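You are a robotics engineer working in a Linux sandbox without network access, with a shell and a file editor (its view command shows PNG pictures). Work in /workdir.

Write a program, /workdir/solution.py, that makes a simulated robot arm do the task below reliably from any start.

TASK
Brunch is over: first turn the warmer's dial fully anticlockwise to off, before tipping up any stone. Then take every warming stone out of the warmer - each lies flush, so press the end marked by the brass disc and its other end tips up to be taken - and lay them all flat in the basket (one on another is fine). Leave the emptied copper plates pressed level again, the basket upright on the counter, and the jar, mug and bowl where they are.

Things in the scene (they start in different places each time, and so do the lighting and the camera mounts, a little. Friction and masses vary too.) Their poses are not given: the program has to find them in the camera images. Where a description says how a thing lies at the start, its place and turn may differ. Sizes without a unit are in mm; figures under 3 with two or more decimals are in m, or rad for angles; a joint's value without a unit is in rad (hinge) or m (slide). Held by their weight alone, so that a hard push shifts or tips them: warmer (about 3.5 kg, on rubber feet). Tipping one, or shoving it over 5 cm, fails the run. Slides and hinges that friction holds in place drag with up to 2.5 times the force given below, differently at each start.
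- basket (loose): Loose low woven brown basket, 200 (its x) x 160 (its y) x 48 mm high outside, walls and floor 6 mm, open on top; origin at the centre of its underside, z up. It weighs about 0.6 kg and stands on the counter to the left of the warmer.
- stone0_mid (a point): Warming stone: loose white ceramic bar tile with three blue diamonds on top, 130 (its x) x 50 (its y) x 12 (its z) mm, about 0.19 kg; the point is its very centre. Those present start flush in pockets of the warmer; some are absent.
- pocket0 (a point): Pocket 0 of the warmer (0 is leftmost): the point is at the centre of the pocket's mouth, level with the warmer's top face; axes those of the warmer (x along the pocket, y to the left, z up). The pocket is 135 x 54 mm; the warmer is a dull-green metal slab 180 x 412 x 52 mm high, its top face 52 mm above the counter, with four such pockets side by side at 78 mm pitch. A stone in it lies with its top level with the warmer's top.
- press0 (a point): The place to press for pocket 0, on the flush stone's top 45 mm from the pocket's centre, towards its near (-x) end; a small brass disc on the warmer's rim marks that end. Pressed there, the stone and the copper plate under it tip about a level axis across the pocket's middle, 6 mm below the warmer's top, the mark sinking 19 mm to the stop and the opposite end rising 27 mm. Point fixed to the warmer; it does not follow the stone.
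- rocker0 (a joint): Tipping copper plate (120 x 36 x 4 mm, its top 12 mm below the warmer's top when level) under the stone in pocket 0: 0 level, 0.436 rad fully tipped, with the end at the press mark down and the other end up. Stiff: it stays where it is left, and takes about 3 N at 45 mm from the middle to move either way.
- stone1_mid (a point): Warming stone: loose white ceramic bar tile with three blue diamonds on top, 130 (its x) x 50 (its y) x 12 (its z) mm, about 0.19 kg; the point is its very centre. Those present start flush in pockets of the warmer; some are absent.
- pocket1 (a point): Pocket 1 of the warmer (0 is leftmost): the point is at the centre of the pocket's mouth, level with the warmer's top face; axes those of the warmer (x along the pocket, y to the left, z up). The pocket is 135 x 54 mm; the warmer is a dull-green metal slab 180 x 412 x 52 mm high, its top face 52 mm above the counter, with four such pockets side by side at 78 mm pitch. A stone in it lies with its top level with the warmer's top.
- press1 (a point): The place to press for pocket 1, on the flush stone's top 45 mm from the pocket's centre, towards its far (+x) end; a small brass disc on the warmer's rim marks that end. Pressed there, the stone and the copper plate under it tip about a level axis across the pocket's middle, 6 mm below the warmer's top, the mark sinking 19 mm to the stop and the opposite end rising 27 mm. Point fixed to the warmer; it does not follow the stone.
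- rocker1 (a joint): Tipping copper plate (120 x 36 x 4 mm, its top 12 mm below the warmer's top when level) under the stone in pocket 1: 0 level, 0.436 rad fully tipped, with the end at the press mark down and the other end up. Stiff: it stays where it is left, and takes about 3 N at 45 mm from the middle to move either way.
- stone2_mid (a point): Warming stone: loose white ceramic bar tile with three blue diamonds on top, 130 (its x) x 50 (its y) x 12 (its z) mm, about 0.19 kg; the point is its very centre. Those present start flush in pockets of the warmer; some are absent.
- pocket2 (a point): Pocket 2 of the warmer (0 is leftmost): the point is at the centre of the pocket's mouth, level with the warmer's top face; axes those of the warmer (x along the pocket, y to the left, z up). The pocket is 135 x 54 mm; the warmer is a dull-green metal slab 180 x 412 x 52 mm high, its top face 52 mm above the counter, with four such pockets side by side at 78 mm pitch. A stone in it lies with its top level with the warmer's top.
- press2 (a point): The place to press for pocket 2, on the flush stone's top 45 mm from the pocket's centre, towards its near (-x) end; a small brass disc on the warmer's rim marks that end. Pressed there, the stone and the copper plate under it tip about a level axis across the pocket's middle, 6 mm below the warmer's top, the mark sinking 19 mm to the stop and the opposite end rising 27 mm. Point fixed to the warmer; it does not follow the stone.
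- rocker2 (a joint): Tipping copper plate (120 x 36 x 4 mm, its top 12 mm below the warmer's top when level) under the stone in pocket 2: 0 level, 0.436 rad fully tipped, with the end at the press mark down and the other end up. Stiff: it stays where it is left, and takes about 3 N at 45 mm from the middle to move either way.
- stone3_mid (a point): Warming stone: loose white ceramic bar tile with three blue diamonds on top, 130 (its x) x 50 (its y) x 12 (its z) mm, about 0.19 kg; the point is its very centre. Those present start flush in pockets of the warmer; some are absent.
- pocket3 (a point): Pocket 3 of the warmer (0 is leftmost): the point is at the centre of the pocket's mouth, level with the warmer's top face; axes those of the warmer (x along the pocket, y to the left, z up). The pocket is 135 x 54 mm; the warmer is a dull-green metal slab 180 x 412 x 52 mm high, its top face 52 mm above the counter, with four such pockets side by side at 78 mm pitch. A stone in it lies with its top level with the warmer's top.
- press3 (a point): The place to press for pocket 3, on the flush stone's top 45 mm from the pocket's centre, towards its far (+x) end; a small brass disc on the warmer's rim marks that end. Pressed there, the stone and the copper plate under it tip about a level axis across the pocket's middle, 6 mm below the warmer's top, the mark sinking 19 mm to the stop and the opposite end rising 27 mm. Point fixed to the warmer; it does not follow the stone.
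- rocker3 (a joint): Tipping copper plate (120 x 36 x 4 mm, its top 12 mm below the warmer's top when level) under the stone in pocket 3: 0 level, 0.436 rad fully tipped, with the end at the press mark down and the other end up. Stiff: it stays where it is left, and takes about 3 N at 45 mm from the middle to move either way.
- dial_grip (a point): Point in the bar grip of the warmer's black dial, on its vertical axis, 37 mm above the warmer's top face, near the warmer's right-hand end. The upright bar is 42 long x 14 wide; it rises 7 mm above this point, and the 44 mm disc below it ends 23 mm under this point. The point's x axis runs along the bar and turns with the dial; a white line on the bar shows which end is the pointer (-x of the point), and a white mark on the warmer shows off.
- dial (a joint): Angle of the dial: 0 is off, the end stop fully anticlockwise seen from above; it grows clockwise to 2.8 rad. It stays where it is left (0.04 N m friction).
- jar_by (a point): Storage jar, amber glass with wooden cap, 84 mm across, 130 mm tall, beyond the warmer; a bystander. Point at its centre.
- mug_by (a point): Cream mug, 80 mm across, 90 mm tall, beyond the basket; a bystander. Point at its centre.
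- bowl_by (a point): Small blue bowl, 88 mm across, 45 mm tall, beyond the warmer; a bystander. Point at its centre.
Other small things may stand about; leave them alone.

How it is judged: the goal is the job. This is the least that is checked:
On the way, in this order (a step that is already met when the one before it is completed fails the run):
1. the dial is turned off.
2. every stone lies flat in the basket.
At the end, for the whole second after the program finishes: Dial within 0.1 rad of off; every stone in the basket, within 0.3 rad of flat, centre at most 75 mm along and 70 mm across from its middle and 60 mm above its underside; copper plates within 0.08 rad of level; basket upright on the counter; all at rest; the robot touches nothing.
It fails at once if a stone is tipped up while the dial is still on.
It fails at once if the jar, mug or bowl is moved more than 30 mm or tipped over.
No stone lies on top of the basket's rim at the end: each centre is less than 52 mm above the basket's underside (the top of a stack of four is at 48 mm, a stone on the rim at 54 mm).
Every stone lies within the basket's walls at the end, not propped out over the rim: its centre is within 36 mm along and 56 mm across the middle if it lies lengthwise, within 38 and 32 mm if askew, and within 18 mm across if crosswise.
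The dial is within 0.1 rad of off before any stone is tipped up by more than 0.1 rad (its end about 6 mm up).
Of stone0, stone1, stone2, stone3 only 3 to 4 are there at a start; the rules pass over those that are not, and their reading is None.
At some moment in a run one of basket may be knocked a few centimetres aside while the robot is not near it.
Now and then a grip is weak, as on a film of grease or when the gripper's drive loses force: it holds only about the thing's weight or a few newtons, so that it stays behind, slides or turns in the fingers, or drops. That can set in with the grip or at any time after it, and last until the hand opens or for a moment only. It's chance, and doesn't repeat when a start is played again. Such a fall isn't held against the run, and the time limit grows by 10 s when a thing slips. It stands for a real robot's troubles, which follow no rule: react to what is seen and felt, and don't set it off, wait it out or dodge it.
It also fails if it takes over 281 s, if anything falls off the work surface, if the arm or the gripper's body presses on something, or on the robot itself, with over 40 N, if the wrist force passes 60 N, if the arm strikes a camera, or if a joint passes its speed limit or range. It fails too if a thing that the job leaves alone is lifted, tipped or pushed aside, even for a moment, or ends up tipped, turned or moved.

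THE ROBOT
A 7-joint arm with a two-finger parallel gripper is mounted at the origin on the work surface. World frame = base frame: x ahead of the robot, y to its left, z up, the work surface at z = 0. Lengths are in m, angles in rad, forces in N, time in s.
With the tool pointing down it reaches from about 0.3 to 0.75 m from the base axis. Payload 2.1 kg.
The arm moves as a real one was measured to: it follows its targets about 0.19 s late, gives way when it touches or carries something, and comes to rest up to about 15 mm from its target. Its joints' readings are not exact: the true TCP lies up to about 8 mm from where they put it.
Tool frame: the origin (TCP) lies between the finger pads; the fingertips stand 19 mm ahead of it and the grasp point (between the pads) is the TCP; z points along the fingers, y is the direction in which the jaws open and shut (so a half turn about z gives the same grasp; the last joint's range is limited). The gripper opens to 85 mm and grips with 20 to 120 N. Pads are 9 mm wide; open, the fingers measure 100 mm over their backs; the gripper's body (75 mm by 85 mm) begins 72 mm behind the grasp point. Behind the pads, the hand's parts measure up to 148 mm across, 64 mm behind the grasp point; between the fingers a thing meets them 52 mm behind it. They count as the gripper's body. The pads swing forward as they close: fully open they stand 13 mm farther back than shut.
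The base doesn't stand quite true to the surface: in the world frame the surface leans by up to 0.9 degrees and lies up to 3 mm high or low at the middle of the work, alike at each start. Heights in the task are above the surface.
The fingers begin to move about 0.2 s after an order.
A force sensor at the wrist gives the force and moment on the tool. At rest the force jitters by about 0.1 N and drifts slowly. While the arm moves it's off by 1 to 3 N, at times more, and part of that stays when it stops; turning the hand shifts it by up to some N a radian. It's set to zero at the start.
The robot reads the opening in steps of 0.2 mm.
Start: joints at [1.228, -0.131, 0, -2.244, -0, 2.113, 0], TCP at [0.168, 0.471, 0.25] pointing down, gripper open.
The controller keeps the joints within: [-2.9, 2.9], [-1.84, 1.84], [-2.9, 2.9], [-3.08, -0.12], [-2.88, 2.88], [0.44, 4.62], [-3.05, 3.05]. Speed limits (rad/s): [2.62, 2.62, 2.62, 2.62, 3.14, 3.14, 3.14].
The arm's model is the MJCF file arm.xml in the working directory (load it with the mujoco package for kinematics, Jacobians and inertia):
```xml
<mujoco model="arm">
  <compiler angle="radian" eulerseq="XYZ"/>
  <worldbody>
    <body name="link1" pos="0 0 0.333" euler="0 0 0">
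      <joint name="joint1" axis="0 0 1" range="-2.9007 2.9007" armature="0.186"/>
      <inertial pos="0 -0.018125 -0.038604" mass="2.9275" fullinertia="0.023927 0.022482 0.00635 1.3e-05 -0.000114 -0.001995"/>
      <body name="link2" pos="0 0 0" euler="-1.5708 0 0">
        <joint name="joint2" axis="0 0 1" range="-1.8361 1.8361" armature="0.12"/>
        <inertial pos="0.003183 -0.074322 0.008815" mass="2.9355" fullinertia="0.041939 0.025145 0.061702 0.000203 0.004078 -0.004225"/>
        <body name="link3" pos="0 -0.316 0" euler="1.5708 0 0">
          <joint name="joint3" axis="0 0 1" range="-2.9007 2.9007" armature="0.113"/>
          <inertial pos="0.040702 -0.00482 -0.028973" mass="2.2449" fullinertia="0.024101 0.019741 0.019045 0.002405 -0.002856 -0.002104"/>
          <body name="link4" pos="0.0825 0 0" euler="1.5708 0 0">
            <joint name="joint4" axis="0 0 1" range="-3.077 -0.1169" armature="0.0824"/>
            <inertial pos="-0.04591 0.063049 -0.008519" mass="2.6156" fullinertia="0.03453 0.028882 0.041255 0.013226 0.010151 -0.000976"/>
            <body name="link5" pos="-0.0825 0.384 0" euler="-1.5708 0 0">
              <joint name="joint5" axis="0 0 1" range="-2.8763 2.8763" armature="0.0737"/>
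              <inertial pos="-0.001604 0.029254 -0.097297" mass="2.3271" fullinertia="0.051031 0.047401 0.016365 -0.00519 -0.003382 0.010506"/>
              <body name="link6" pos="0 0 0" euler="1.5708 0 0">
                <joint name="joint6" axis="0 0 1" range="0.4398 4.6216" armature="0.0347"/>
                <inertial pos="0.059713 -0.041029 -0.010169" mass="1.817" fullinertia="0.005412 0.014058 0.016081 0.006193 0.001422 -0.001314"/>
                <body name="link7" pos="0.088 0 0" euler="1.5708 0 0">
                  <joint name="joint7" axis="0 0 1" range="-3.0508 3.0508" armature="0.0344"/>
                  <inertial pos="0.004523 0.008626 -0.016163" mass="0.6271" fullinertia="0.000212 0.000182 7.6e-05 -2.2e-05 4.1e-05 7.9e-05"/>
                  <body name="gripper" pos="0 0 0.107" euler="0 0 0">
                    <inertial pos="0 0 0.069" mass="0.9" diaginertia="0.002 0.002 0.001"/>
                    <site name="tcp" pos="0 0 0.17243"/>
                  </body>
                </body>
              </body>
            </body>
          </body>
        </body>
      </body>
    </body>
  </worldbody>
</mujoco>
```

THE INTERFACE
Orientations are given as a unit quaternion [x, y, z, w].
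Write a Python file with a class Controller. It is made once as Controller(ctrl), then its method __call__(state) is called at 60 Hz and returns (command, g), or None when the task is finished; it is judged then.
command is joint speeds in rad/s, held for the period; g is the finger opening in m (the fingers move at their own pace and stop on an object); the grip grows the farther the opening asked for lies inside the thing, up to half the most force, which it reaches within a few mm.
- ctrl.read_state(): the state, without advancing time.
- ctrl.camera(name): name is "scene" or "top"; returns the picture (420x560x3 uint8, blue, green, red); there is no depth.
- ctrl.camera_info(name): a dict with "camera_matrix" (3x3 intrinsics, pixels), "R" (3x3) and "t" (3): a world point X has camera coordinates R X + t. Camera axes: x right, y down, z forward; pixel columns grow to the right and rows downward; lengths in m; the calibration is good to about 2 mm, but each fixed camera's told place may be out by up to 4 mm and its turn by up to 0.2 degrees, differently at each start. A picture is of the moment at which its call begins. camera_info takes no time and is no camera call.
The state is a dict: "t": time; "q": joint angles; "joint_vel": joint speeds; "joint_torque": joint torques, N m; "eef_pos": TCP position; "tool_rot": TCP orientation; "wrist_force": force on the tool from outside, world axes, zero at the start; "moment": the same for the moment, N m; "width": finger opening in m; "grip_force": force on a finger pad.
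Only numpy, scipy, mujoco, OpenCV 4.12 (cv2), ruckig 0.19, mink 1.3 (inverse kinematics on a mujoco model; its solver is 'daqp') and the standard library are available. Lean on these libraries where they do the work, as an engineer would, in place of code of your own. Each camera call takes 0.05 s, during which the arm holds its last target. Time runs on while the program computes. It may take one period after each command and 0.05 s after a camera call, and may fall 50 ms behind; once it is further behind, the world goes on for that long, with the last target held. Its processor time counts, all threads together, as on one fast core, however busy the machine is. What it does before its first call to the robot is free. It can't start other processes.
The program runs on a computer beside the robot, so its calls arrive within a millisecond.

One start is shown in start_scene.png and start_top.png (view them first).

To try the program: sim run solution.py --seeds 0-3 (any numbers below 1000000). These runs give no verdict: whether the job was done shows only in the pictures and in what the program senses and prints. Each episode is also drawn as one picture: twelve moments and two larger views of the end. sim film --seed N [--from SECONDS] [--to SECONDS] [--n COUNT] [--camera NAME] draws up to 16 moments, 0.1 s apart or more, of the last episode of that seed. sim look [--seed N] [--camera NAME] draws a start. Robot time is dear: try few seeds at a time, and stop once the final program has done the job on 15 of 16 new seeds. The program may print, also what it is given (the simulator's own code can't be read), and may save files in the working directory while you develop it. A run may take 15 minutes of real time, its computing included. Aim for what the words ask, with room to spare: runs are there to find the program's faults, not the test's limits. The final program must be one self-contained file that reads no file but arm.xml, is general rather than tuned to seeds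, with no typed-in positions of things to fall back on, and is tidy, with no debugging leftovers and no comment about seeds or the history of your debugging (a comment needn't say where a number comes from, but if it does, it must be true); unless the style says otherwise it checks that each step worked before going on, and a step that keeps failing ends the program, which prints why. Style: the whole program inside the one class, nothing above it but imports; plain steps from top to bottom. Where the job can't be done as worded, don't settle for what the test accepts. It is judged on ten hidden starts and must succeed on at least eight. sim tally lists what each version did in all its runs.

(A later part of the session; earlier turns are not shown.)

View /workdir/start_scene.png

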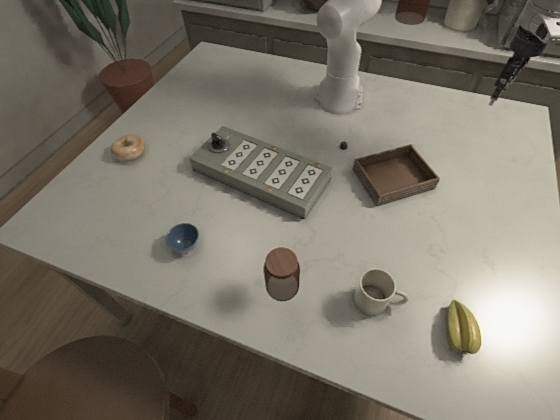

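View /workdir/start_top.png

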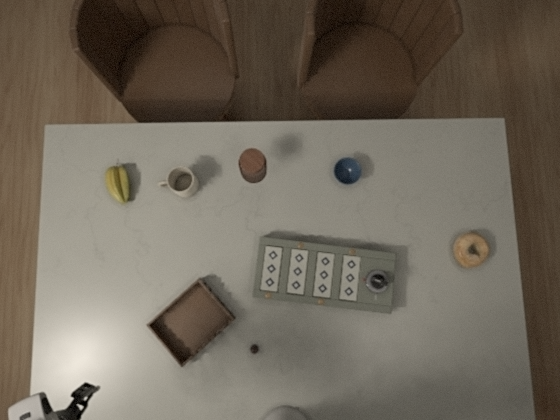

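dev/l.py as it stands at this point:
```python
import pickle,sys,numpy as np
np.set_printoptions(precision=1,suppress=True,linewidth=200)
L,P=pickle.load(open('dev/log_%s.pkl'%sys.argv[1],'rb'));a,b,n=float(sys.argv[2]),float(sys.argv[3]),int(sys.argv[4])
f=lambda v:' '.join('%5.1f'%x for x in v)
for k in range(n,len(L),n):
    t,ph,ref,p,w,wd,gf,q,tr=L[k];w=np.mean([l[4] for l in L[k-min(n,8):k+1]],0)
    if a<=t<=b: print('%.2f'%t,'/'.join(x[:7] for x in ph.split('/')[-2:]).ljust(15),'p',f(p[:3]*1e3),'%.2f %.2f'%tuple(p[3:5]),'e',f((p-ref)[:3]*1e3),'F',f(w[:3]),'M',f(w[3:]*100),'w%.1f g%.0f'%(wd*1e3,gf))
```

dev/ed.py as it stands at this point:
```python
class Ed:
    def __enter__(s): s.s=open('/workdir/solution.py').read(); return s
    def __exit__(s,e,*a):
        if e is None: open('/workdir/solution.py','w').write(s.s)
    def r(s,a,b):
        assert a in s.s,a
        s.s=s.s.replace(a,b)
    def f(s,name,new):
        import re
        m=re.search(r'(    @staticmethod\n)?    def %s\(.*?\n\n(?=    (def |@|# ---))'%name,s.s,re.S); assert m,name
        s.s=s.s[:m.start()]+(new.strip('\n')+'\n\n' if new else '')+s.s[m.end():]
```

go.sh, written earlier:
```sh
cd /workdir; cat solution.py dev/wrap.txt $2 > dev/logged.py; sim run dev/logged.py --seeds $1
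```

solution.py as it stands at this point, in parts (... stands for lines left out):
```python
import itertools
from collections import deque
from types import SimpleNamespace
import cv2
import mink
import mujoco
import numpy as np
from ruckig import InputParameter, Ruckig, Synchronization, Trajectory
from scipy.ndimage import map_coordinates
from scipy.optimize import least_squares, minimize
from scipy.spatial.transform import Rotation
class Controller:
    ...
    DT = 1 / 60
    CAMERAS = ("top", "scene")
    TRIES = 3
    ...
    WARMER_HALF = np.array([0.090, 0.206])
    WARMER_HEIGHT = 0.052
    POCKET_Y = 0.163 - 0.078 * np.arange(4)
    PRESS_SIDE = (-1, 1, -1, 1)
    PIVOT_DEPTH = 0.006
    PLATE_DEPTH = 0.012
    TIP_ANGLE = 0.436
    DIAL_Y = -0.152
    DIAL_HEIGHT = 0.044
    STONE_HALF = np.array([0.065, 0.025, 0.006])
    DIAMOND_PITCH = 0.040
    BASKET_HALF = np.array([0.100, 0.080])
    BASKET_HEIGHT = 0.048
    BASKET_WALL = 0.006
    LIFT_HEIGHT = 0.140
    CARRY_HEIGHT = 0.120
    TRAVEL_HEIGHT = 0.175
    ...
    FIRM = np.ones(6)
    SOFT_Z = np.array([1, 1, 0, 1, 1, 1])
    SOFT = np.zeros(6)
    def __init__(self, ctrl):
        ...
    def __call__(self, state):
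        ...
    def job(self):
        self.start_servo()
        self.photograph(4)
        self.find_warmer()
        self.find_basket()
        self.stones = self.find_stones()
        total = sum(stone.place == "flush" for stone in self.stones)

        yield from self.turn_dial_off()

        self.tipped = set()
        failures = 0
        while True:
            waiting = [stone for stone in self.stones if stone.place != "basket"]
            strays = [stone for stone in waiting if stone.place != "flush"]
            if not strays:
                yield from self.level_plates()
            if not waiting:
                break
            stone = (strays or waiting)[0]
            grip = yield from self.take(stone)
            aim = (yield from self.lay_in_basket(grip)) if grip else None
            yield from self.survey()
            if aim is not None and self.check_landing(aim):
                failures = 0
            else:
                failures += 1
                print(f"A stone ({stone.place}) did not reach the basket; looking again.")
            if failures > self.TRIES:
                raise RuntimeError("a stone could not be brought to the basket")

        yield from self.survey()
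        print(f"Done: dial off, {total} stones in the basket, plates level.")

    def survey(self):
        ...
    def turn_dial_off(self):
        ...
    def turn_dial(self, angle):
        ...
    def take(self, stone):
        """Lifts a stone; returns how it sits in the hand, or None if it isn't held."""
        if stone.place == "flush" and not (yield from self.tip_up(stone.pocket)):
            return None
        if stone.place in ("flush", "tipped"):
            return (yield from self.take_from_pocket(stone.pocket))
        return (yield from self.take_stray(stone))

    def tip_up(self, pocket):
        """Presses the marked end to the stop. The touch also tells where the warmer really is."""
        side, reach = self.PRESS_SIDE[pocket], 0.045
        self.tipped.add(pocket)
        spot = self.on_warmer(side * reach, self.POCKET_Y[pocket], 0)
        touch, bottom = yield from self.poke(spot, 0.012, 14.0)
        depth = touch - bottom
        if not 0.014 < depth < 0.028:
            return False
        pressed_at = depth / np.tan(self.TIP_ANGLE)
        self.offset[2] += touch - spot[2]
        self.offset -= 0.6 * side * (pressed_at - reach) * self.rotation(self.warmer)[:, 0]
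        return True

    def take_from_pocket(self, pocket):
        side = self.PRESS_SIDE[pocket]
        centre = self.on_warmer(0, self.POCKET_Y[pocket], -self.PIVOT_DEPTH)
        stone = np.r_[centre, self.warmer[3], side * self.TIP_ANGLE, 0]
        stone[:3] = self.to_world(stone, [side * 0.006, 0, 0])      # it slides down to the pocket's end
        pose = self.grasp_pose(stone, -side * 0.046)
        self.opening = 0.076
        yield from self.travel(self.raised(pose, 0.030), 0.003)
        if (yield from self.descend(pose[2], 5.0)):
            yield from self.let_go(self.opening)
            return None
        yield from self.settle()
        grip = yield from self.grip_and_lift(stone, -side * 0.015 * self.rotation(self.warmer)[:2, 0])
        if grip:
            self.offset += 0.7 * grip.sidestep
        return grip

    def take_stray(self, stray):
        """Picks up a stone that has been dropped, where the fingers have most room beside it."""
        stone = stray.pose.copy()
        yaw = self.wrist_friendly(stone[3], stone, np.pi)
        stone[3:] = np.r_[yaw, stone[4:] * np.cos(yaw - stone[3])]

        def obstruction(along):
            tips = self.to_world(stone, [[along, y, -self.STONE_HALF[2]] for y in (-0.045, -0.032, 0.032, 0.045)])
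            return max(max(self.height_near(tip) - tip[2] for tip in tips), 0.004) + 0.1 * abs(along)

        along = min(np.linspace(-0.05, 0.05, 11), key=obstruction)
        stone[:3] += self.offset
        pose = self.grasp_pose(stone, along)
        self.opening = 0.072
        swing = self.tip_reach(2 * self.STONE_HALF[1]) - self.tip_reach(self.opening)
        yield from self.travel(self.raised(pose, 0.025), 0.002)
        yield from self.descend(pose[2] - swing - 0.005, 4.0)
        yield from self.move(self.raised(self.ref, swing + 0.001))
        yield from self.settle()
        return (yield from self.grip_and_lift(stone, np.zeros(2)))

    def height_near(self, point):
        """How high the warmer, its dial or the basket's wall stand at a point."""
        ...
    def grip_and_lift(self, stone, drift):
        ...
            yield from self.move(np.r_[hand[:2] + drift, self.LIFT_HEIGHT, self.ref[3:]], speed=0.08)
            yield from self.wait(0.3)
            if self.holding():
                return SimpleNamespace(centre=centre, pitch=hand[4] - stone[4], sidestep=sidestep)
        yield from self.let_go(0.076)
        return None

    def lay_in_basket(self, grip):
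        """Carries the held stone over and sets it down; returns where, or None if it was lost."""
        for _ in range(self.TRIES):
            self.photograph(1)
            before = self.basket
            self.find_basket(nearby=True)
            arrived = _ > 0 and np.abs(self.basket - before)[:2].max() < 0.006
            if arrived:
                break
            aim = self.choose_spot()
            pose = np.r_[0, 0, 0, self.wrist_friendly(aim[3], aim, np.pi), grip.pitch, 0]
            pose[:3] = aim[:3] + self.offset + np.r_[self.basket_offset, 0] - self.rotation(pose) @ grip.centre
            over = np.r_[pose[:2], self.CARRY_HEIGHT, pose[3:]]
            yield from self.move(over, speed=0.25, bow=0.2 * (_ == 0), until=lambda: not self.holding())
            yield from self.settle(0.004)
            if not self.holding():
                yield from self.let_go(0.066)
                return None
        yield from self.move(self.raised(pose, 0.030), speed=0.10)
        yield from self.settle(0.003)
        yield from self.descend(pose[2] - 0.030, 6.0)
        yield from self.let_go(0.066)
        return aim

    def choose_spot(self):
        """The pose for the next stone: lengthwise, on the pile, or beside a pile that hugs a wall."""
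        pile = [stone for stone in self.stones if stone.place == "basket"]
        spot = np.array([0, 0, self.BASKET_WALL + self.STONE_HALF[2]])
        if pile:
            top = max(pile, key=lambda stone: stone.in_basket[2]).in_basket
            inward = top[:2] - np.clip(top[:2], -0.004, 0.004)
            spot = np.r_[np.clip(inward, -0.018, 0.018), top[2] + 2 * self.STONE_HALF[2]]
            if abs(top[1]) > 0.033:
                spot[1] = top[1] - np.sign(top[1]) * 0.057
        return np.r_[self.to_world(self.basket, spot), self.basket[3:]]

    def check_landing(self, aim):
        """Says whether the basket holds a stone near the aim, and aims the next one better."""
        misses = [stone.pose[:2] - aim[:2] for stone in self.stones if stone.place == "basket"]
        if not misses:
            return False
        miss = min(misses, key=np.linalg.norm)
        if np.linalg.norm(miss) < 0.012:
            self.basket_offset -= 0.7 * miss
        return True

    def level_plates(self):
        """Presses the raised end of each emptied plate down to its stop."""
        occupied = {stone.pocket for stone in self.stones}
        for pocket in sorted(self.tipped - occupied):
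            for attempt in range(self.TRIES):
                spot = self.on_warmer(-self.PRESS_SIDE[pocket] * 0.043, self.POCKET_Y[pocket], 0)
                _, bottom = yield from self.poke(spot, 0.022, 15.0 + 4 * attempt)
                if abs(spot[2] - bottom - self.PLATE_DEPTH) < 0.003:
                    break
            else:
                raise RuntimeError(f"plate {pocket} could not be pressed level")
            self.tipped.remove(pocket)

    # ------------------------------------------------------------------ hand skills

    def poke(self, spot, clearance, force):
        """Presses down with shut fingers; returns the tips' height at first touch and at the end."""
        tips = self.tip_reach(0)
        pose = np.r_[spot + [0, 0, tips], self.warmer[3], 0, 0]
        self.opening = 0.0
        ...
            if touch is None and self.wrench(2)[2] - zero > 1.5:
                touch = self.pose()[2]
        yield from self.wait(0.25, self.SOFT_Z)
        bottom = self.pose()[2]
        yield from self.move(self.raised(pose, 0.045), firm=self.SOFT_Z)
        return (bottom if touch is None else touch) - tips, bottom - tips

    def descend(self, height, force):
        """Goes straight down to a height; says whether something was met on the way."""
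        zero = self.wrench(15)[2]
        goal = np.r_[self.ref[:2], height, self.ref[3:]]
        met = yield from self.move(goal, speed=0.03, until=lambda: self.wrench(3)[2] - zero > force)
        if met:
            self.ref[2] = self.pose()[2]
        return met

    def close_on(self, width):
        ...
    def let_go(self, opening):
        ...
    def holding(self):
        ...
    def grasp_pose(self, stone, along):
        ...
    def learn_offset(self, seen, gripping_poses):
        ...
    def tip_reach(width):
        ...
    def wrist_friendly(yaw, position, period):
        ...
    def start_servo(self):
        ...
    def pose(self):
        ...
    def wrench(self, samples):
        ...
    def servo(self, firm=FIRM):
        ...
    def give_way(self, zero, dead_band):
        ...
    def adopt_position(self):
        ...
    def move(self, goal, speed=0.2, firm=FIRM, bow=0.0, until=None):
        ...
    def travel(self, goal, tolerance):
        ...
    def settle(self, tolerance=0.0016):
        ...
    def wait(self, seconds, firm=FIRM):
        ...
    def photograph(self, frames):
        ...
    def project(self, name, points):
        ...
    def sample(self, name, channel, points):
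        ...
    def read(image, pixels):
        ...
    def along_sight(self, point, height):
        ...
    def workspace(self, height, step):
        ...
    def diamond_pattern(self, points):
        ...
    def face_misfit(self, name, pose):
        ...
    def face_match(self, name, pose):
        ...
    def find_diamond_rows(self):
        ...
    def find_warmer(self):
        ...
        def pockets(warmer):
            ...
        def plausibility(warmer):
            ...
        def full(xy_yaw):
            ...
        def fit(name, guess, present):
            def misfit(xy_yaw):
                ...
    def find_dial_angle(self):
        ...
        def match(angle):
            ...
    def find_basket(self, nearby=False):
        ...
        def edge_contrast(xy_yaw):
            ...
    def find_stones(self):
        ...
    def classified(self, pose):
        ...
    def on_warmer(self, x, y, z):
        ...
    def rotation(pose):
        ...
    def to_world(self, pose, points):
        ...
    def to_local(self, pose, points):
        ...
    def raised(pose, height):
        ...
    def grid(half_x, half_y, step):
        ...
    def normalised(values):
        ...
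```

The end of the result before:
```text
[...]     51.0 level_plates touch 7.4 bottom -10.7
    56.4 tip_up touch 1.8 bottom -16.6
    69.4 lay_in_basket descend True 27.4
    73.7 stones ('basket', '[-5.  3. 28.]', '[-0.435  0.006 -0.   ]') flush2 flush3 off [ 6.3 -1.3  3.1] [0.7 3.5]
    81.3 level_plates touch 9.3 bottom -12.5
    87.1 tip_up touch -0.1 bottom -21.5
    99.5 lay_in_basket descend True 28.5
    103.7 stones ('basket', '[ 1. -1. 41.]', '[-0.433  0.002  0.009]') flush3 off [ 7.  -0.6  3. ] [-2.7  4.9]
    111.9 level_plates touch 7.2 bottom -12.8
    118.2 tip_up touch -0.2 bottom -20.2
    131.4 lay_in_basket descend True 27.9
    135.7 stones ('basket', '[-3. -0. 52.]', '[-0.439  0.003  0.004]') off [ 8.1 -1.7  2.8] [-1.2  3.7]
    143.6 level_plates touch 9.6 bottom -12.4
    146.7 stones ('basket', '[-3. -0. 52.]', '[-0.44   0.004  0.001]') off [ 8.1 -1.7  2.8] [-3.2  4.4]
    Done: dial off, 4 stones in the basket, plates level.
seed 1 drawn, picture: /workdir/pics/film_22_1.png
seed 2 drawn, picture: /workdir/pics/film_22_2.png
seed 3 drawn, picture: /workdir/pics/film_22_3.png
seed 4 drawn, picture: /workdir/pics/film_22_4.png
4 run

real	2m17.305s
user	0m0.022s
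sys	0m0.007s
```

```bash
cd /workdir; cat > dev/s.py <<'E'
import pickle,numpy as np,glob,itertools,sys
from scipy.spatial.transform import Rotation as Ro
np.set_printoptions(precision=2,suppress=True,linewidth=200)
for f in sorted(glob.glob('dev/log_*.pkl')):
    if '479_111' in f: continue
    L,P=pickle.load(open(f,'rb'));print(f)
    t=np.array([l[0] for l in L]);ph=[l[1] for l in L];W=np.array([l[4] for l in L]);p=np.array([l[3] for l in L]);R=Ro.from_euler('ZYX',p[:,3:]).as_matrix()
    seg=[(k,[i for i,_ in g]) for k,g in itertools.groupby(enumerate(ph),key=lambda x:x[1])]
    free=np.array([i for k,ii in seg if k.endswith('travel/settle') for i in ii[-12:]]+list(range(3)))
    # bias: constant in world + constant in tool; moment also gravity of the hand
    def feat(R):
        n=len(R);G=np.stack([np.cross(R[:,:,k],[0,0,1]) for k in range(3)],-1)
        return np.concatenate([np.broadcast_to(np.eye(3),(n,3,3)),R,G],-1)
    A=feat(R);res=np.zeros_like(W)
    for c in(0,3):
        x=np.linalg.lstsq(A[free].reshape(-1,9),W[free,c:c+3].ravel(),rcond=None)[0];res[:,c:c+3]=W[:,c:c+3]-A@x;print('  ',x,res[free,c:c+3].std(0))
    for j,(k,ii) in enumerate(seg):
        if k.endswith('grip_and_lift/close_on'):
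            z=W[ii[0]-15:ii[0]].mean(0);w=seg[j+2][1];d=W[w[-8:]].mean(0)-z;ax=R[ii[0]][:,1]
            c=seg[j+3][1];s=seg[j+4][1]
            my=np.einsum('ij,ij->i',res[:,3:],R[:,:,1]);sm=np.convolve(my,np.ones(6)/6,'same')
            print('   dF',d[:3],'M %.3f lever %.3f'%(d[3:]@ax,d[3:]@ax/d[2]),'carry My',sm[c[::12]],'rest %.3f Fz %.2f'%(my[s[-12:]].mean(),res[s[-12:],2].mean()),'gf %.0f'%min(L[i][6] for i in c))
E
python dev/s.py; python dev/l.py 603_152 24.3 25.6 3;  python dev/l.py 603_152 9 15 24
```

```text
dev/log_511_230.pkl
   [-0.38 -0.41 -0.29  0.55 -2.49  0.19 -2.58 -0.01 -0.31] [0.37 0.48 0.44]
   [-0.03 -0.02 -0.02 -0.   -0.02  0.01 -0.02  0.06  1.37] [0.03 0.03 0.01]
   dF [ 0.03  0.04 -1.92] M 0.177 lever -0.093 carry My [ 0.19  0.16  0.13  0.1   0.13  0.1   0.14  0.08  0.1   0.05 -0.   -0.03 -0.04 -0.15] rest -0.086 Fz -1.85 gf 62
   dF [ 0.21  0.3  -2.01] M 0.174 lever -0.087 carry My [ 0.21  0.21  0.2   0.15  0.15  0.13  0.16  0.14  0.09  0.02  0.07  0.04  0.01 -0.02 -0.05 -0.06 -0.15] rest -0.110 Fz -2.12 gf 62
   dF [ 0.41  0.22 -1.61] M -0.140 lever 0.087 carry My [-0.15 -0.14 -0.14 -0.17 -0.2  -0.13 -0.03 -0.05 -0.08 -0.06 -0.02 -0.02  0.02  0.06  0.05  0.05 -0.01] rest 0.088 Fz -1.46 gf 62
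dev/log_532_202.pkl
   [-0.74  0.35  0.13  0.12 -0.54 -0.21 -0.2   0.11 -0.02] [0.38 0.36 0.33]
   [-0.01 -0.02  0.03  0.   -0.04 -0.03 -0.03  0.07  1.37] [0.02 0.02 0.01]
   dF [ 0.23  0.19 -2.54] M 0.177 lever -0.070 carry My [ 0.2   0.19 -0.03  0.04  0.16  0.16  0.14  0.09  0.09  0.03 -0.03 -0.1  -0.14] rest -0.106 Fz -2.18 gf 62
   dF [-0.    0.23 -2.04] M -0.168 lever 0.082 carry My [-0.17 -0.18 -0.29 -0.33 -0.14 -0.05 -0.04 -0.04 -0.02  0.02  0.04  0.11  0.22] rest 0.105 Fz -2.22 gf 62
   dF [-0.2  -0.13 -2.45] M 0.185 lever -0.075 carry My [ 0.2   0.19  0.04  0.07  0.15  0.13  0.13  0.11  0.05  0.07  0.01 -0.03 -0.05 -0.09 -0.13] rest -0.112 Fz -2.22 gf 62
   dF [ 0.06  0.29 -2.41] M -0.162 lever 0.067 carry My [-0.16 -0.17 -0.24 -0.28 -0.17 -0.07 -0.05 -0.06 -0.06 -0.03 -0.02 -0.01  0.09  0.06  0.07] rest 0.087 Fz -1.97 gf 62
dev/log_572_040.pkl
   [ 0.61  0.65 -0.69 -0.88 -2.15  0.59 -2.85  0.38 -0.05] [0.32 0.38 0.35]
   [ 0.01 -0.05  0.03  0.04  0.1  -0.04  0.08  0.03  1.39] [0.03 0.03 0.01]
   dF [ 0.31 -0.17 -2.13] M 0.165 lever -0.077 carry My [ 0.18  0.14 -0.06  0.02  0.2   0.16  0.02] rest -0.105 Fz -2.29 gf 62
   dF [-0.03  0.27 -2.1 ] M -0.187 lever 0.089 carry My [-0.19 -0.2  -0.36 -0.36 -0.06  0.09  0.07  0.09  0.2 ] rest 0.142 Fz -2.14 gf 62
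   dF [ 0.07  0.02 -1.8 ] M 0.122 lever -0.068 carry My [ 0.11  0.1  -0.05  0.    0.11  0.11  0.06  0.07 -0.   -0.04] rest -0.065 Fz -1.36 gf 62
   dF [-0.36 -0.09 -0.97] M -0.135 lever 0.138 carry My [-0.14 -0.16 -0.21 -0.28 -0.14 -0.03 -0.01 -0.01 -0.01  0.09  0.06  0.14] rest 0.102 Fz -1.74 gf 62
dev/log_603_152.pkl
   [-1.13  1.11 -1.31 -0.92 -3.56  1.44 -2.5   0.44 -0.42] [0.38 0.38 0.3 ]
   [-0.01 -0.01  0.01  0.01 -0.01 -0.01  0.01  0.04  1.38] [0.03 0.03 0.01]
   dF [-0.33 -0.   -1.93] M 0.160 lever -0.083 carry My [ 0.18  0.16  0.14  0.11  0.13  0.11  0.12  0.15  0.04 -0.   -0.12] rest -0.054 Fz -2.11 gf 62
   dF [ 0.35  0.16 -2.41] M -0.188 lever 0.078 carry My [-0.19 -0.19 -0.23 -0.24 -0.19 -0.05  0.08  0.03  0.08  0.09  0.01] rest 0.132 Fz -1.94 gf 62
   dF [ 0.07  0.11 -1.86] M 0.157 lever -0.084 carry My [ 0.16  0.16  0.08  0.14  0.1   0.08  0.16  0.14  0.09  0.05  0.03 -0.   -0.05 -0.22] rest -0.071 Fz -1.73 gf 69
   dF [-0.41  0.09 -1.23] M -0.118 lever 0.096 carry My [-0.13 -0.13 -0.15 -0.09 -0.2  -0.04 -0.02  0.02 -0.   -0.02  0.08  0.07  0.07 -0.  ] rest 0.097 Fz -1.52 gf 62
24.34 tip_up/poke     p 517.1 -16.5  80.5 0.27 0.01 e  -3.3  -0.2   7.9 F  -1.0  -0.4   0.2 M   1.5  -1.7  -0.3 w0.0 g0
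24.39 tip_up/poke     p 516.7 -16.5  80.3 0.27 0.01 e  -3.7  -0.2   8.6 F  -1.1  -0.4   0.0 M   1.5  -1.8  -0.4 w0.0 g0
24.44 tip_up/poke     p 516.5 -16.5  80.1 0.27 0.01 e  -3.9  -0.2   9.4 F  -1.1  -0.2  -0.1 M   2.8  -2.2  -0.7 w0.0 g0
24.49 tip_up/poke     p 516.3 -16.5  79.9 0.27 0.01 e  -4.2  -0.2  10.3 F  -1.1  -0.2   0.0 M   2.8  -1.9  -0.5 w0.0 g0
24.54 tip_up/poke     p 516.2 -16.5  79.8 0.27 0.01 e  -4.2  -0.1  11.1 F  -0.9  -0.1  -0.1 M   2.1  -0.5   0.1 w0.0 g0
24.59 tip_up/poke     p 516.4 -16.5  79.5 0.27 0.01 e  -4.0  -0.1  11.9 F  -1.3  -0.3  -0.0 M   2.5  -1.2   0.4 w0.0 g0
24.64 tip_up/poke     p 516.8 -16.4  79.1 0.27 0.01 e  -3.6  -0.1  12.4 F  -1.2  -0.1  -0.1 M   3.1  -1.7  -0.3 w0.0 g0
24.69 tip_up/poke     p 517.3 -16.4  78.5 0.27 0.01 e  -3.1  -0.1  12.8 F  -1.1   0.0  -0.2 M   2.7  -2.0  -0.9 w0.0 g0
24.74 tip_up/poke     p 517.7 -16.4  77.6 0.27 0.00 e  -2.7  -0.1  12.9 F  -1.0   0.2   0.0 M   2.1  -2.3  -0.7 w0.0 g0
24.79 tip_up/poke     p 518.0 -16.4  76.6 0.27 0.00 e  -2.4  -0.1  12.9 F  -0.7   0.1  -0.1 M   2.4  -1.8  -0.1 w0.0 g0
24.84 tip_up/poke     p 518.3 -16.4  75.5 0.27 0.00 e  -2.2  -0.1  12.8 F  -1.1   0.0   0.1 M   2.4  -1.3  -0.6 w0.0 g0
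24.89 tip_up/poke     p 518.4 -16.4  74.3 0.27 0.00 e  -2.0  -0.1  12.6 F  -1.3  -0.2   0.2 M   2.9  -1.4  -0.2 w0.0 g0
24.94 tip_up/poke     p 518.6 -16.4  73.1 0.27 0.00 e  -1.8  -0.1  12.4 F  -1.2  -0.2  -0.1 M   3.0  -1.3  -0.2 w0.0 g0
24.99 tip_up/poke     p 518.7 -16.4  72.0 0.27 0.00 e  -1.7  -0.1  12.5 F  -1.3  -0.2   0.8 M   1.9  10.4   0.2 w-0.0 g2
25.04 tip_up/poke     p 518.8 -16.5  71.6 0.27 0.00 e  -1.6  -0.1  14.0 F  -2.4  -0.3   4.4 M   0.5  44.3   0.3 w-0.0 g2
25.09 tip_up/poke     p 519.0 -16.5  71.7 0.27 0.00 e  -1.4  -0.2  15.7 F  -2.4  -0.3   3.9 M  -0.7  37.1   0.3 w-0.0 g2
25.14 tip_up/poke     p 519.2 -16.5  71.6 0.27 0.00 e  -1.2  -0.2  17.5 F  -2.3  -0.4   4.0 M  -2.1  37.3   0.1 w-0.0 g2
25.19 tip_up/poke     p 519.5 -16.6  71.6 0.27 -0.00 e  -1.0  -0.2  19.2 F  -2.4  -0.4   5.0 M  -2.2  43.0   0.1 w-0.0 g3
25.24 tip_up/poke     p 519.8 -16.6  71.4 0.27 -0.00 e  -0.7  -0.3  20.8 F  -2.7  -0.5   5.5 M  -2.5  45.3   0.9 w-0.0 g3
25.29 tip_up/poke     p 520.0 -16.6  71.0 0.27 -0.00 e  -0.4  -0.3  22.1 F  -2.7  -0.4   5.8 M  -2.3  47.1   0.8 w-0.0 g3
25.34 tip_up/poke     p 520.0 -16.6  70.2 0.27 -0.00 e  -0.4  -0.3  23.1 F  -2.8  -0.4   5.8 M  -1.3  51.4   0.8 w-0.0 g3
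25.39 tip_up/poke     p 520.0 -16.7  69.1 0.27 -0.00 e  -0.4  -0.3  23.7 F  -3.3  -0.1   5.6 M   1.1  53.0   1.2 w-0.0 g3
25.44 tip_up/poke     p 520.0 -16.6  67.7 0.27 -0.00 e  -0.4  -0.3  24.0 F  -3.2  -0.2   5.8 M   5.0  48.3   0.4 w-0.0 g3
25.49 tip_up/poke     p 520.0 -16.6  66.1 0.27 -0.00 e  -0.4  -0.3  24.2 F  -2.8  -0.3   5.6 M   3.9  44.7   0.7 w-0.0 g3
25.54 tip_up/poke     p 520.0 -16.6  64.3 0.27 -0.00 e  -0.4  -0.2  24.2 F  -2.5  -0.2   5.0 M   5.8  40.1   0.5 w-0.0 g3
25.59 tip_up/poke     p 520.2 -16.5  62.5 0.27 -0.00 e  -0.2  -0.2  24.1 F  -2.5  -0.2   5.3 M   7.6  33.1   0.9 w-0.0 g3
9.03 turn_di/close_o p 650.0 -305.1  93.7 -2.28 0.00 e   2.9  -3.0   0.0 F  -1.3   1.8   2.1 M -14.4  10.3   2.2 w11.5 g58
9.43 turn_di/turn_di p 650.0 -305.2  93.8 -2.28 0.00 e   0.0   0.0   0.0 F  -1.1   1.9   1.4 M -10.7   4.8   2.8 w11.5 g58
9.83 turn_di/turn_di p 650.0 -305.0  93.8 -2.24 0.00 e  -0.0   0.1   0.0 F  -1.3   1.6   1.9 M -11.1  12.6 -12.0 w11.5 g58
10.23 turn_di/turn_di p 649.2 -304.7  93.7 -2.00 -0.00 e  -0.7   0.5  -0.2 F  -2.6   2.4   3.6 M  12.2  47.1 -13.0 w11.5 g58
10.63 turn_di/turn_di p 648.2 -304.5  93.7 -1.72 -0.00 e  -1.4   0.8  -1.0 F  -3.7   2.4   3.3 M  20.1  77.9 -13.0 w11.5 g58
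11.03 turn_di/turn_di p 647.0 -304.6  93.7 -1.44 -0.00 e  -1.4   0.7  -2.3 F  -4.6   2.5   3.9 M  19.8  93.3 -12.1 w11.5 g58
11.43 turn_di/turn_di p 645.9 -305.0  93.7 -1.16 -0.00 e  -1.5   0.3  -3.3 F  -4.6   2.5   2.7 M  11.4  98.8 -10.8 w11.5 g58
11.83 turn_di/turn_di p 644.9 -305.7  93.7 -0.88 -0.00 e  -1.8  -0.1  -3.9 F  -4.3   1.4   2.4 M  -3.0  99.2 -10.2 w11.5 g58
12.23 turn_di/turn_di p 644.1 -306.6  93.7 -0.60 -0.01 e  -2.2  -0.8  -4.2 F  -3.8   1.2   1.4 M -23.6  88.5  -9.3 w11.5 g58
12.63 turn_di/turn_di p 643.6 -307.6  93.8 -0.32 -0.01 e  -2.7  -1.8  -4.2 F  -2.9  -0.1   0.5 M -56.1  63.1  -9.4 w11.5 g58
13.03 turn_di/turn_di p 643.4 -308.7  93.8 -0.04 -0.01 e  -3.0  -1.9  -3.8 F  -0.7  -1.7  -2.0 M -91.8  13.9 -10.3 w11.5 g58
13.43 turn_di/turn_di p 643.5 -309.4  93.8 0.14 -0.01 e  -2.9  -1.8  -3.4 F  -1.2  -1.6  -2.2 M -96.7  29.1  -9.7 w11.5 g58
13.83 turn_di/turn_di p 643.6 -310.0  93.8 0.25 -0.01 e  -2.8  -1.4  -3.1 F  -0.9  -1.0  -2.2 M -69.5  18.8  -8.5 w11.5 g58
14.23 turn_di/turn_di p 643.5 -310.2  93.8 0.28 -0.01 e  -2.9  -1.5  -3.0 F  -0.5   1.0  -1.1 M -17.8   8.3 -43.8 w11.5 g58
14.63 let_go/wait     p 643.5 -310.1  93.7 0.28 -0.01 e  -2.9  -1.4  -3.1 F  -1.2   0.5  -1.6 M -29.5  16.3 -32.7 w13.0 g26
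```

```bash
cd /workdir/dev; python - <<'E'
from ed import Ed
with Ed() as e:
    e.r('self.PLATE_DEPTH) < 0.003','self.PLATE_DEPTH) < 0.004')
    e.f('tip_up','''
    def tip_up(self, pocket):
        """Presses the marked end to the stop. The touch also tells where the warmer really is."""
        side, reach = self.PRESS_SIDE[pocket], 0.045
        spot = self.on_warmer(side * reach, self.POCKET_Y[pocket], 0)
        touch, bottom = yield from self.poke(spot, 0.012, 14.0)
        if pocket in self.tipped:       # the stone may have lain partly tipped
            touch = spot[2]
        self.tipped.add(pocket)
        depth = touch - bottom
        if not 0.014 < depth < 0.028:
            return False
        pressed_at = depth / np.tan(self.TIP_ANGLE)
        self.offset[2] += touch - spot[2]
        self.offset -= 0.5 * side * (pressed_at - reach) * self.rotation(self.warmer)[:, 0]
        return True
''')
    e.f('take_from_pocket','''
    def take_from_pocket(self, pocket):
        """Grips the raised end, and lifts in two stages, feeling whether the low end comes along."""
        side, along = self.PRESS_SIDE[pocket], 0.044
        centre = self.on_warmer(0, self.POCKET_Y[pocket], -self.PIVOT_DEPTH)
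        stone = np.r_[centre, self.warmer[3], side * self.TIP_ANGLE, 0]
        stone[:3] = self.to_world(stone, [side * 0.006, 0, 0])      # it slides down to the pocket's end
        pose = self.grasp_pose(stone, -side * along, 0, 0)
        self.opening = 0.076
        yield from self.travel(self.raised(pose, 0.030), 0.003)
        grip = None
        if not (yield from self.descend(pose[2], 5.0)):
            yield from self.settle()
            unloaded = self.wrench(15)
            grip = yield from self.grip(stone)
        if grip:
            self.offset += 0.7 * grip.sidestep
            start = self.ref.copy()
            axes = self.rotation(self.warmer)
            back = np.r_[-side * axes[:, 0], 0, 0, 0]
            for drift, lift in ((0.008, 0.025), (0.015, self.LIFT_HEIGHT - start[2])):
                yield from self.move(self.raised(start + drift * back, lift), speed=0.08)
                yield from self.wait(0.55)
                self.overhang = side * (self.wrench(12) - unloaded)[3:] @ axes[:, 1]
                if not self.holding() or self.overhang < 0.025:
                    break
            else:
                return grip
            if self.holding():
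                print("The stone has turned in the fingers; putting it back.")
                yield from self.move(self.ref + (lift - 0.025) / 2 * back, speed=0.08)
                yield from self.descend(start[2], 5.0)
        yield from self.let_go(0.076)
        return None
''')
    e.r('''        pose = self.grasp_pose(stone, along)
''','''        pose = self.grasp_pose(stone, along, *np.clip(stone[4:], -0.4, 0.4))
''')
    e.r('''        return (yield from self.grip_and_lift(stone, np.zeros(2)))
''','''        grip = yield from self.grip(stone)
        if grip:
            yield from self.move(np.r_[self.ref[:2], max(self.LIFT_HEIGHT, self.ref[2] + 0.05), self.ref[3:]], speed=0.1)
            if self.holding():
                return grip
        yield from self.let_go(0.072)
        return None
''')
    e.f('grip_and_lift','''
    def grip(self, stone):
        """Closes on a stone; returns how it sits in the hand, or None if it isn't there."""
        before = self.pose()
        if not (yield from self.close_on(2 * self.STONE_HALF[1])):
            return None
        hand = self.pose()
        across = self.rotation(hand)[:, 1]
        sidestep = across * (across @ (hand[:3] - before[:3]))
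        return SimpleNamespace(centre=self.to_local(hand, stone[:3] + sidestep),
                               pitch=hand[4] - stone[4], sidestep=sidestep)
''')
    e.f('grasp_pose','''
    def grasp_pose(self, stone, along, pitch, roll):
        """The hand's pose for gripping a stone across its width, the tips level with its underside."""
        pose = np.r_[self.to_world(stone, [along, 0, -self.STONE_HALF[2]]), stone[3], pitch, roll]
        pose[:3] = self.to_world(pose, [0, 0, self.tip_reach(2 * self.STONE_HALF[1])])
        return pose
''')
    e.f('lay_in_basket','''
    def lay_in_basket(self, grip):
        """Carries the held stone over and sets it down; returns where, or None if it was lost."""
        self.photograph(1)
        self.find_basket(nearby=True)
        for _ in range(self.TRIES):
            aim = self.choose_spot()
            pose = self.laying_pose(aim, grip)
            zero = self.wrench(10)
            upset = yield from self.move(
                np.r_[pose[:2], self.CARRY_HEIGHT, pose[3:]], speed=0.25, bow=0.2,
                until=lambda: not self.holding() or np.linalg.norm((self.wrench(4) - zero)[:3]) > 14)
            yield from self.settle(0.004)
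            if upset or not self.holding():
                print("The stone has slipped on the way.")
                if self.holding():
                    yield from self.descend(0.02, 5.0)
                yield from self.let_go(0.066)
                return None
            self.photograph(1)
            self.find_basket(nearby=True)
            if np.linalg.norm((self.choose_spot() - aim)[:2]) < 0.008:
                break
        yield from self.set_down(pose, grip)
        yield from self.let_go(0.066)
        return aim

    def laying_pose(self, aim, grip):
        """The hand's pose that has the stone level at the aim, whichever way round suits the arm."""
        def posed(yaw):
            pose = np.r_[aim[:3] + self.offset + np.r_[self.basket_offset, 0], yaw, grip.pitch, 0]
            pose[:3] = self.to_world(pose, -grip.centre)
            return pose

        def strain(pose):
            wrist_reach = np.linalg.norm(self.to_world(pose, [0, 0, 0.28])[:2])
            wrist_turn = abs(pose[3] - np.arctan2(pose[1], pose[0]))
            return abs(pose[3] - self.ref[3]) + 100 * max(wrist_reach - 0.72, 0) + 20 * max(wrist_turn - 2.5, 0)

        yaw = self.wrist_friendly(aim[3], aim, np.pi)
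        return min((posed(yaw + turn) for turn in (-np.pi, 0, np.pi)), key=strain)

    def set_down(self, pose, grip):
        """Lowers the stone until it rests. If its free end hangs down, lays it over about that end."""
        yield from self.descend(pose[2] - 0.030, 6.0, speed=0.04)
        overhang = self.rotation(pose) @ grip.centre * [1, 1, 0]
        length = np.linalg.norm(overhang) + self.STONE_HALF[0]
        gap = self.pose()[2] - pose[2]
        if gap < 0.025 or not self.holding() or np.linalg.norm(overhang) < 0.015:
            return
        print("The stone hangs in the fingers; laying it over.")
        forward = overhang / np.linalg.norm(overhang)
        arc = [pose + length * np.r_[(1 - np.cos(angle)) * forward[:2], np.sin(angle), 0, 0, 0]
               for angle in np.linspace(np.arcsin(min(gap / length, 0.98)), 0.05, 5)]
        yield from self.move(self.raised(self.ref, 0.015))
        yield from self.move(self.raised(arc[0], 0.015), speed=0.08)
        zero = self.wrench(5)
        for point in arc:
            if (yield from self.move(point, speed=0.05, firm=self.SOFT_Z, until=lambda: self.wrench(3)[2] - zero[2] > 12)):
                break
''')
    e.r('def descend(self, height, force):','def descend(self, height, force, speed=0.03):')
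    e.r('self.move(goal, speed=0.03, until','self.move(goal, speed, until')
E
cat >> wrap.txt <<'E'
_h=_Base.holding
def _holding(s):
    if s._stack and s._stack[-1]=='take_from_pocket' and getattr(s,'_oh',None)!=s.__dict__.get('overhang'): s._oh=s.overhang; s._p('overhang %.3f'%s.overhang)
    return _h(s)
Controller.holding=_holding
E
sed -i "s/s._stack\[-1\]=='lay_in_basket'/s._stack[-1]=='set_down'/" wrap.txt
cat > fault.txt <<'E'
_Logged=Controller
class Controller(_Logged):
    _t0=None; _n=0; _rng=np.random.default_rng()
    def __call__(s,st):
        r=super().__call__(st)
        if r is None: return r
        v,g=r
        if abs(g-.030)<1e-6 and st['width']>.04:
            if s._t0 is None:
                s._n+=1; s._t0=st['t']; u=s._rng
                s._f=(u.choice([0,u.uniform(2,4),u.uniform(4,7),u.uniform(4,7),u.uniform(7,9)]),u.choice([.25,99,99]),u.choice([.0497,.0499,.0501])) if s._n%2 and s._n<6 else None
                if s._f: s._p('FAULT',np.array(s._f)*[1,1,1e3])
            if s._f and 0<=st['t']-s._t0-s._f[0]<s._f[1]: g=s._f[2]
        else: s._t0=None
        return v,g
E
cd ..; rm dev/log_*; time sh dev/go.sh 5-8 dev/fault.txt
```

```text
seed 5: ran (88.45 s, 1.33 s of it while the program computed)
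  peaks (forces smoothed over 0.04 s; joint_speed as a share of its limit): {'wrist_N': 26.63, 'joint_speed': 0.54}
  printed:
    0.0 log 557_149 [ 0.557 -0.15  -0.559]
    0.0 basket {} [0.571 0.227 1.678] 0.54
    0.0 stones flush0 flush1 flush3 off [0. 0. 0.] [0. 0.]
    0.0 dial 1.92
    14.9 turn_dial True
    18.3 stones flush0 flush1 flush3 off [ 3.7 -4.3  0. ] [0. 0.]
    18.3 dial -0.03
    26.2 tip_up touch 1.2 bottom -16.9
    30.7 FAULT [ 8.266 99.    50.1  ]
    32.5 overhang 0.089
    33.9 overhang 0.100
    33.9 basket {'nearby': True} [0.63  0.211 1.68 ] 0.46
    38.6 set_down descend True 32.8
    43.6 stones ('basket', '[-6.  3. 14.]', '[-1.489  0.006 -0.001]') flush1 flush3 off [ 1.4 -2.1  1.2] [0. 0.]
    51.7 level_plates touch 8.0 bottom -11.0
    57.1 tip_up touch 1.6 bottom -17.6
    64.6 overhang -0.422
    The stone has turned in the fingers; putting it back.
    65.4 take_from_pocket descend True 11.7
    69.5 stones ('basket', '[-6.  3. 14.]', '[-1.487  0.005 -0.003]') flush3 off [ 3.6 -2.2  2.8] [1.3 4. ]
    A stone (flush) did not reach the basket; looking again.
    77.3 level_plates touch 19.5 bottom -0.6
    82.3 level_plates touch -0.0 bottom -0.7
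    87.1 level_plates touch 0.1 bottom -0.9
    Stopped: plate 1 could not be pressed level
seed 6: ran (133.1 s, 2.28 s of it while the program computed)
  peaks (forces smoothed over 0.04 s; joint_speed as a share of its limit): {'wrist_N': 19.12, 'joint_speed': 0.59}
  printed:
    0.0 log 479_068 [ 0.479 -0.069  0.009]
    0.0 basket {} [0.358 0.361 2.085] 0.39
    0.0 stones flush0 flush1 flush2 off [0. 0. 0.] [0. 0.]
    0.0 dial 2.10
    14.9 turn_dial True
    18.2 basket {} [0.358 0.4   2.087] 0.39
    18.2 stones flush0 flush1 flush2 off [ 4.9 -3.1  0. ] [0. 0.]
    18.2 dial -0.03
    25.7 tip_up touch 1.1 bottom -16.2
    30.0 FAULT [ 4.171  0.25  49.7  ]
    31.8 overhang 0.083
    33.2 overhang 0.084
    35.8 basket {'nearby': True} [0.357 0.399 2.118] 0.19
    36.8 set_down descend True 105.3
    The stone hangs in the fingers; laying it over.
    45.2 stones ('basket', '[-8.  9. 13.]', '[-1.075  0.004  0.003]') flush1 flush2 off [ 1.  -1.9  1.1] [0. 0.]
    52.6 level_plates touch 8.6 bottom -10.3
    58.3 tip_up touch 2.0 bottom -16.4
    65.4 overhang 0.128
    66.7 overhang 0.119
    72.2 set_down descend True 31.2
    77.0 stones ('basket', '[-6.  3. 25.]', '[-1.054  0.001 -0.004]') flush2 off [ 3.7 -1.6  3. ] [2.9 7.4]
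    84.6 level_plates touch 9.7 bottom -12.3
    90.6 tip_up touch -0.1 bottom -21.5
    94.5 FAULT [ 6.373  0.25  50.1  ]
    96.4 overhang 0.066
    97.7 overhang 0.061
    101.2 basket {'nearby': True} [0.357 0.399 2.106] 0.16
    102.7 set_down descend True 55.0
    107.3 stones ('stray', '[-33.  -4.  46.]', '[-1.066 -0.147  0.011]') off [ 4.2 -1.7  3. ] [0.9 8.2]
    A stone (flush) did not reach the basket; looking again.
    120.2 stones ('basket', '[-32.   2.  46.]', '[-1.101 -0.145  0.021]') off [ 4.2 -1.7  3. ] [0.9 8.2]
    A stone (stray) did not reach the basket; looking again.
    128.3 level_plates touch 7.4 bottom -12.6
    131.2 stones ('basket', '[-32.   2.  46.]', '[-1.101 -0.142  0.017]') off [ 4.2 -1.7  3. ] [0.9 8.2]
    Done: dial off, 3 stones in the basket, plates level.
seed 7: ran (55.88 s, 1.11 s of it while the program computed)
  peaks (forces smoothed over 0.04 s; joint_speed as a share of its limit): {'wrist_N': 25.62, 'joint_speed': 0.51}
  printed:
    0.0 log 635_111 [ 0.635 -0.112 -0.032]
    0.0 basket {} [0.336 0.292 1.845] 0.39
    0.0 stones flush0 flush1 flush3 off [0. 0. 0.] [0. 0.]
    0.0 dial 1.80
    14.2 turn_dial True
    17.6 basket {} [0.287 0.307 1.847] 0.39
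    17.6 stones flush0 flush1 flush3 off [ 4.3 -4.2  0. ] [0. 0.]
    17.6 dial -0.03
    25.4 tip_up touch 1.2 bottom -18.0
    29.8 FAULT [ 0.  99.  50.1]
    31.7 overhang 0.005
    The stone has turned in the fingers; putting it back.
    36.9 stones flush1 flush3 off [ 2.5 -3.6  1.2] [0. 0.]
    A stone (flush) did not reach the basket; looking again.
    44.0 level_plates touch 18.2 bottom 1.0
    49.1 level_plates touch 1.9 bottom 0.9
    54.6 level_plates touch 1.9 bottom 0.6
    Stopped: plate 0 could not be pressed level
seed 8: ran (141.38 s, 2.43 s of it while the program computed)
  peaks (forces smoothed over 0.04 s; joint_speed as a share of its limit): {'wrist_N': 20.92, 'joint_speed': 0.53}
  printed:
    0.0 log 472_174 [ 0.473 -0.174 -0.239]
    0.0 basket {} [0.487 0.263 2.618] 0.44
    0.0 stones flush1 flush2 flush3 off [0. 0. 0.] [0. 0.]
    0.0 dial 1.92
    14.7 turn_dial True
    18.2 stones flush1 flush2 flush3 off [ 2.2 -4.   0. ] [0. 0.]
    18.2 dial -0.21
    26.7 tip_up touch 0.7 bottom -17.8
    31.9 FAULT [ 2.403 99.    50.1  ]
    33.8 overhang 0.082
    35.1 overhang -0.040
    The stone has turned in the fingers; putting it back.
    42.2 basket {} [0.508 0.298 2.622] 0.45
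    42.2 stones ('stray', '[-157.  354.   51.]', '[-0.239  0.185  0.012]') flush2 flush3 off [ 4.9 -4.2  0.7] [0. 0.]
    A stone (flush) did not reach the basket; looking again.
    47.9 take_stray descend True 10.9
    57.7 set_down descend True 32.8
    62.0 stones ('basket', '[-4.  4. 12.]', '[-0.524 -0.002 -0.007]') flush2 flush3 off [ 4.9 -4.2  0.7] [0. 0.]
    70.1 level_plates touch -1.8 bottom -10.1
    76.2 tip_up touch 2.1 bottom -16.7
    81.3 FAULT [ 8.671  0.25  49.9  ]
    83.2 overhang 0.093
    84.5 overhang 0.090
    87.8 basket {'nearby': True} [0.506 0.3   2.633] 0.16
    90.3 set_down descend True 29.5
    94.7 stones ('basket', '[ 0. -3. 24.]', '[-0.523 -0.003 -0.007]') flush3 off [ 2.6 -3.8  2.8] [-1.2  3.4]
    102.9 level_plates touch 8.2 bottom -12.6
    109.0 tip_up touch -0.2 bottom -21.1
    116.2 overhang 0.101
    117.5 overhang 0.095
    123.4 set_down descend True 31.2
    127.7 stones ('basket', '[-7.  5. 36.]', '[-0.531  0.001  0.   ]') off [ 2.7 -3.9  2.7] [-2.   1.8]
    136.2 level_plates touch 9.0 bottom -12.3
    139.5 stones ('basket', '[-6.  5. 36.]', '[-0.534  0.002  0.   ]') off [ 2.7 -3.9  2.7] [-4.4  7.2]
    Done: dial off, 3 stones in the basket, plates level.
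seed 5 drawn, picture: /workdir/pics/film_26_5.png
seed 6 drawn, picture: /workdir/pics/film_26_6.png
seed 7 drawn, picture: /workdir/pics/film_26_7.png
seed 8 drawn, picture: /workdir/pics/film_26_8.png
4 run

real	2m11.044s
user	0m0.026s
sys	0m0.006s
```

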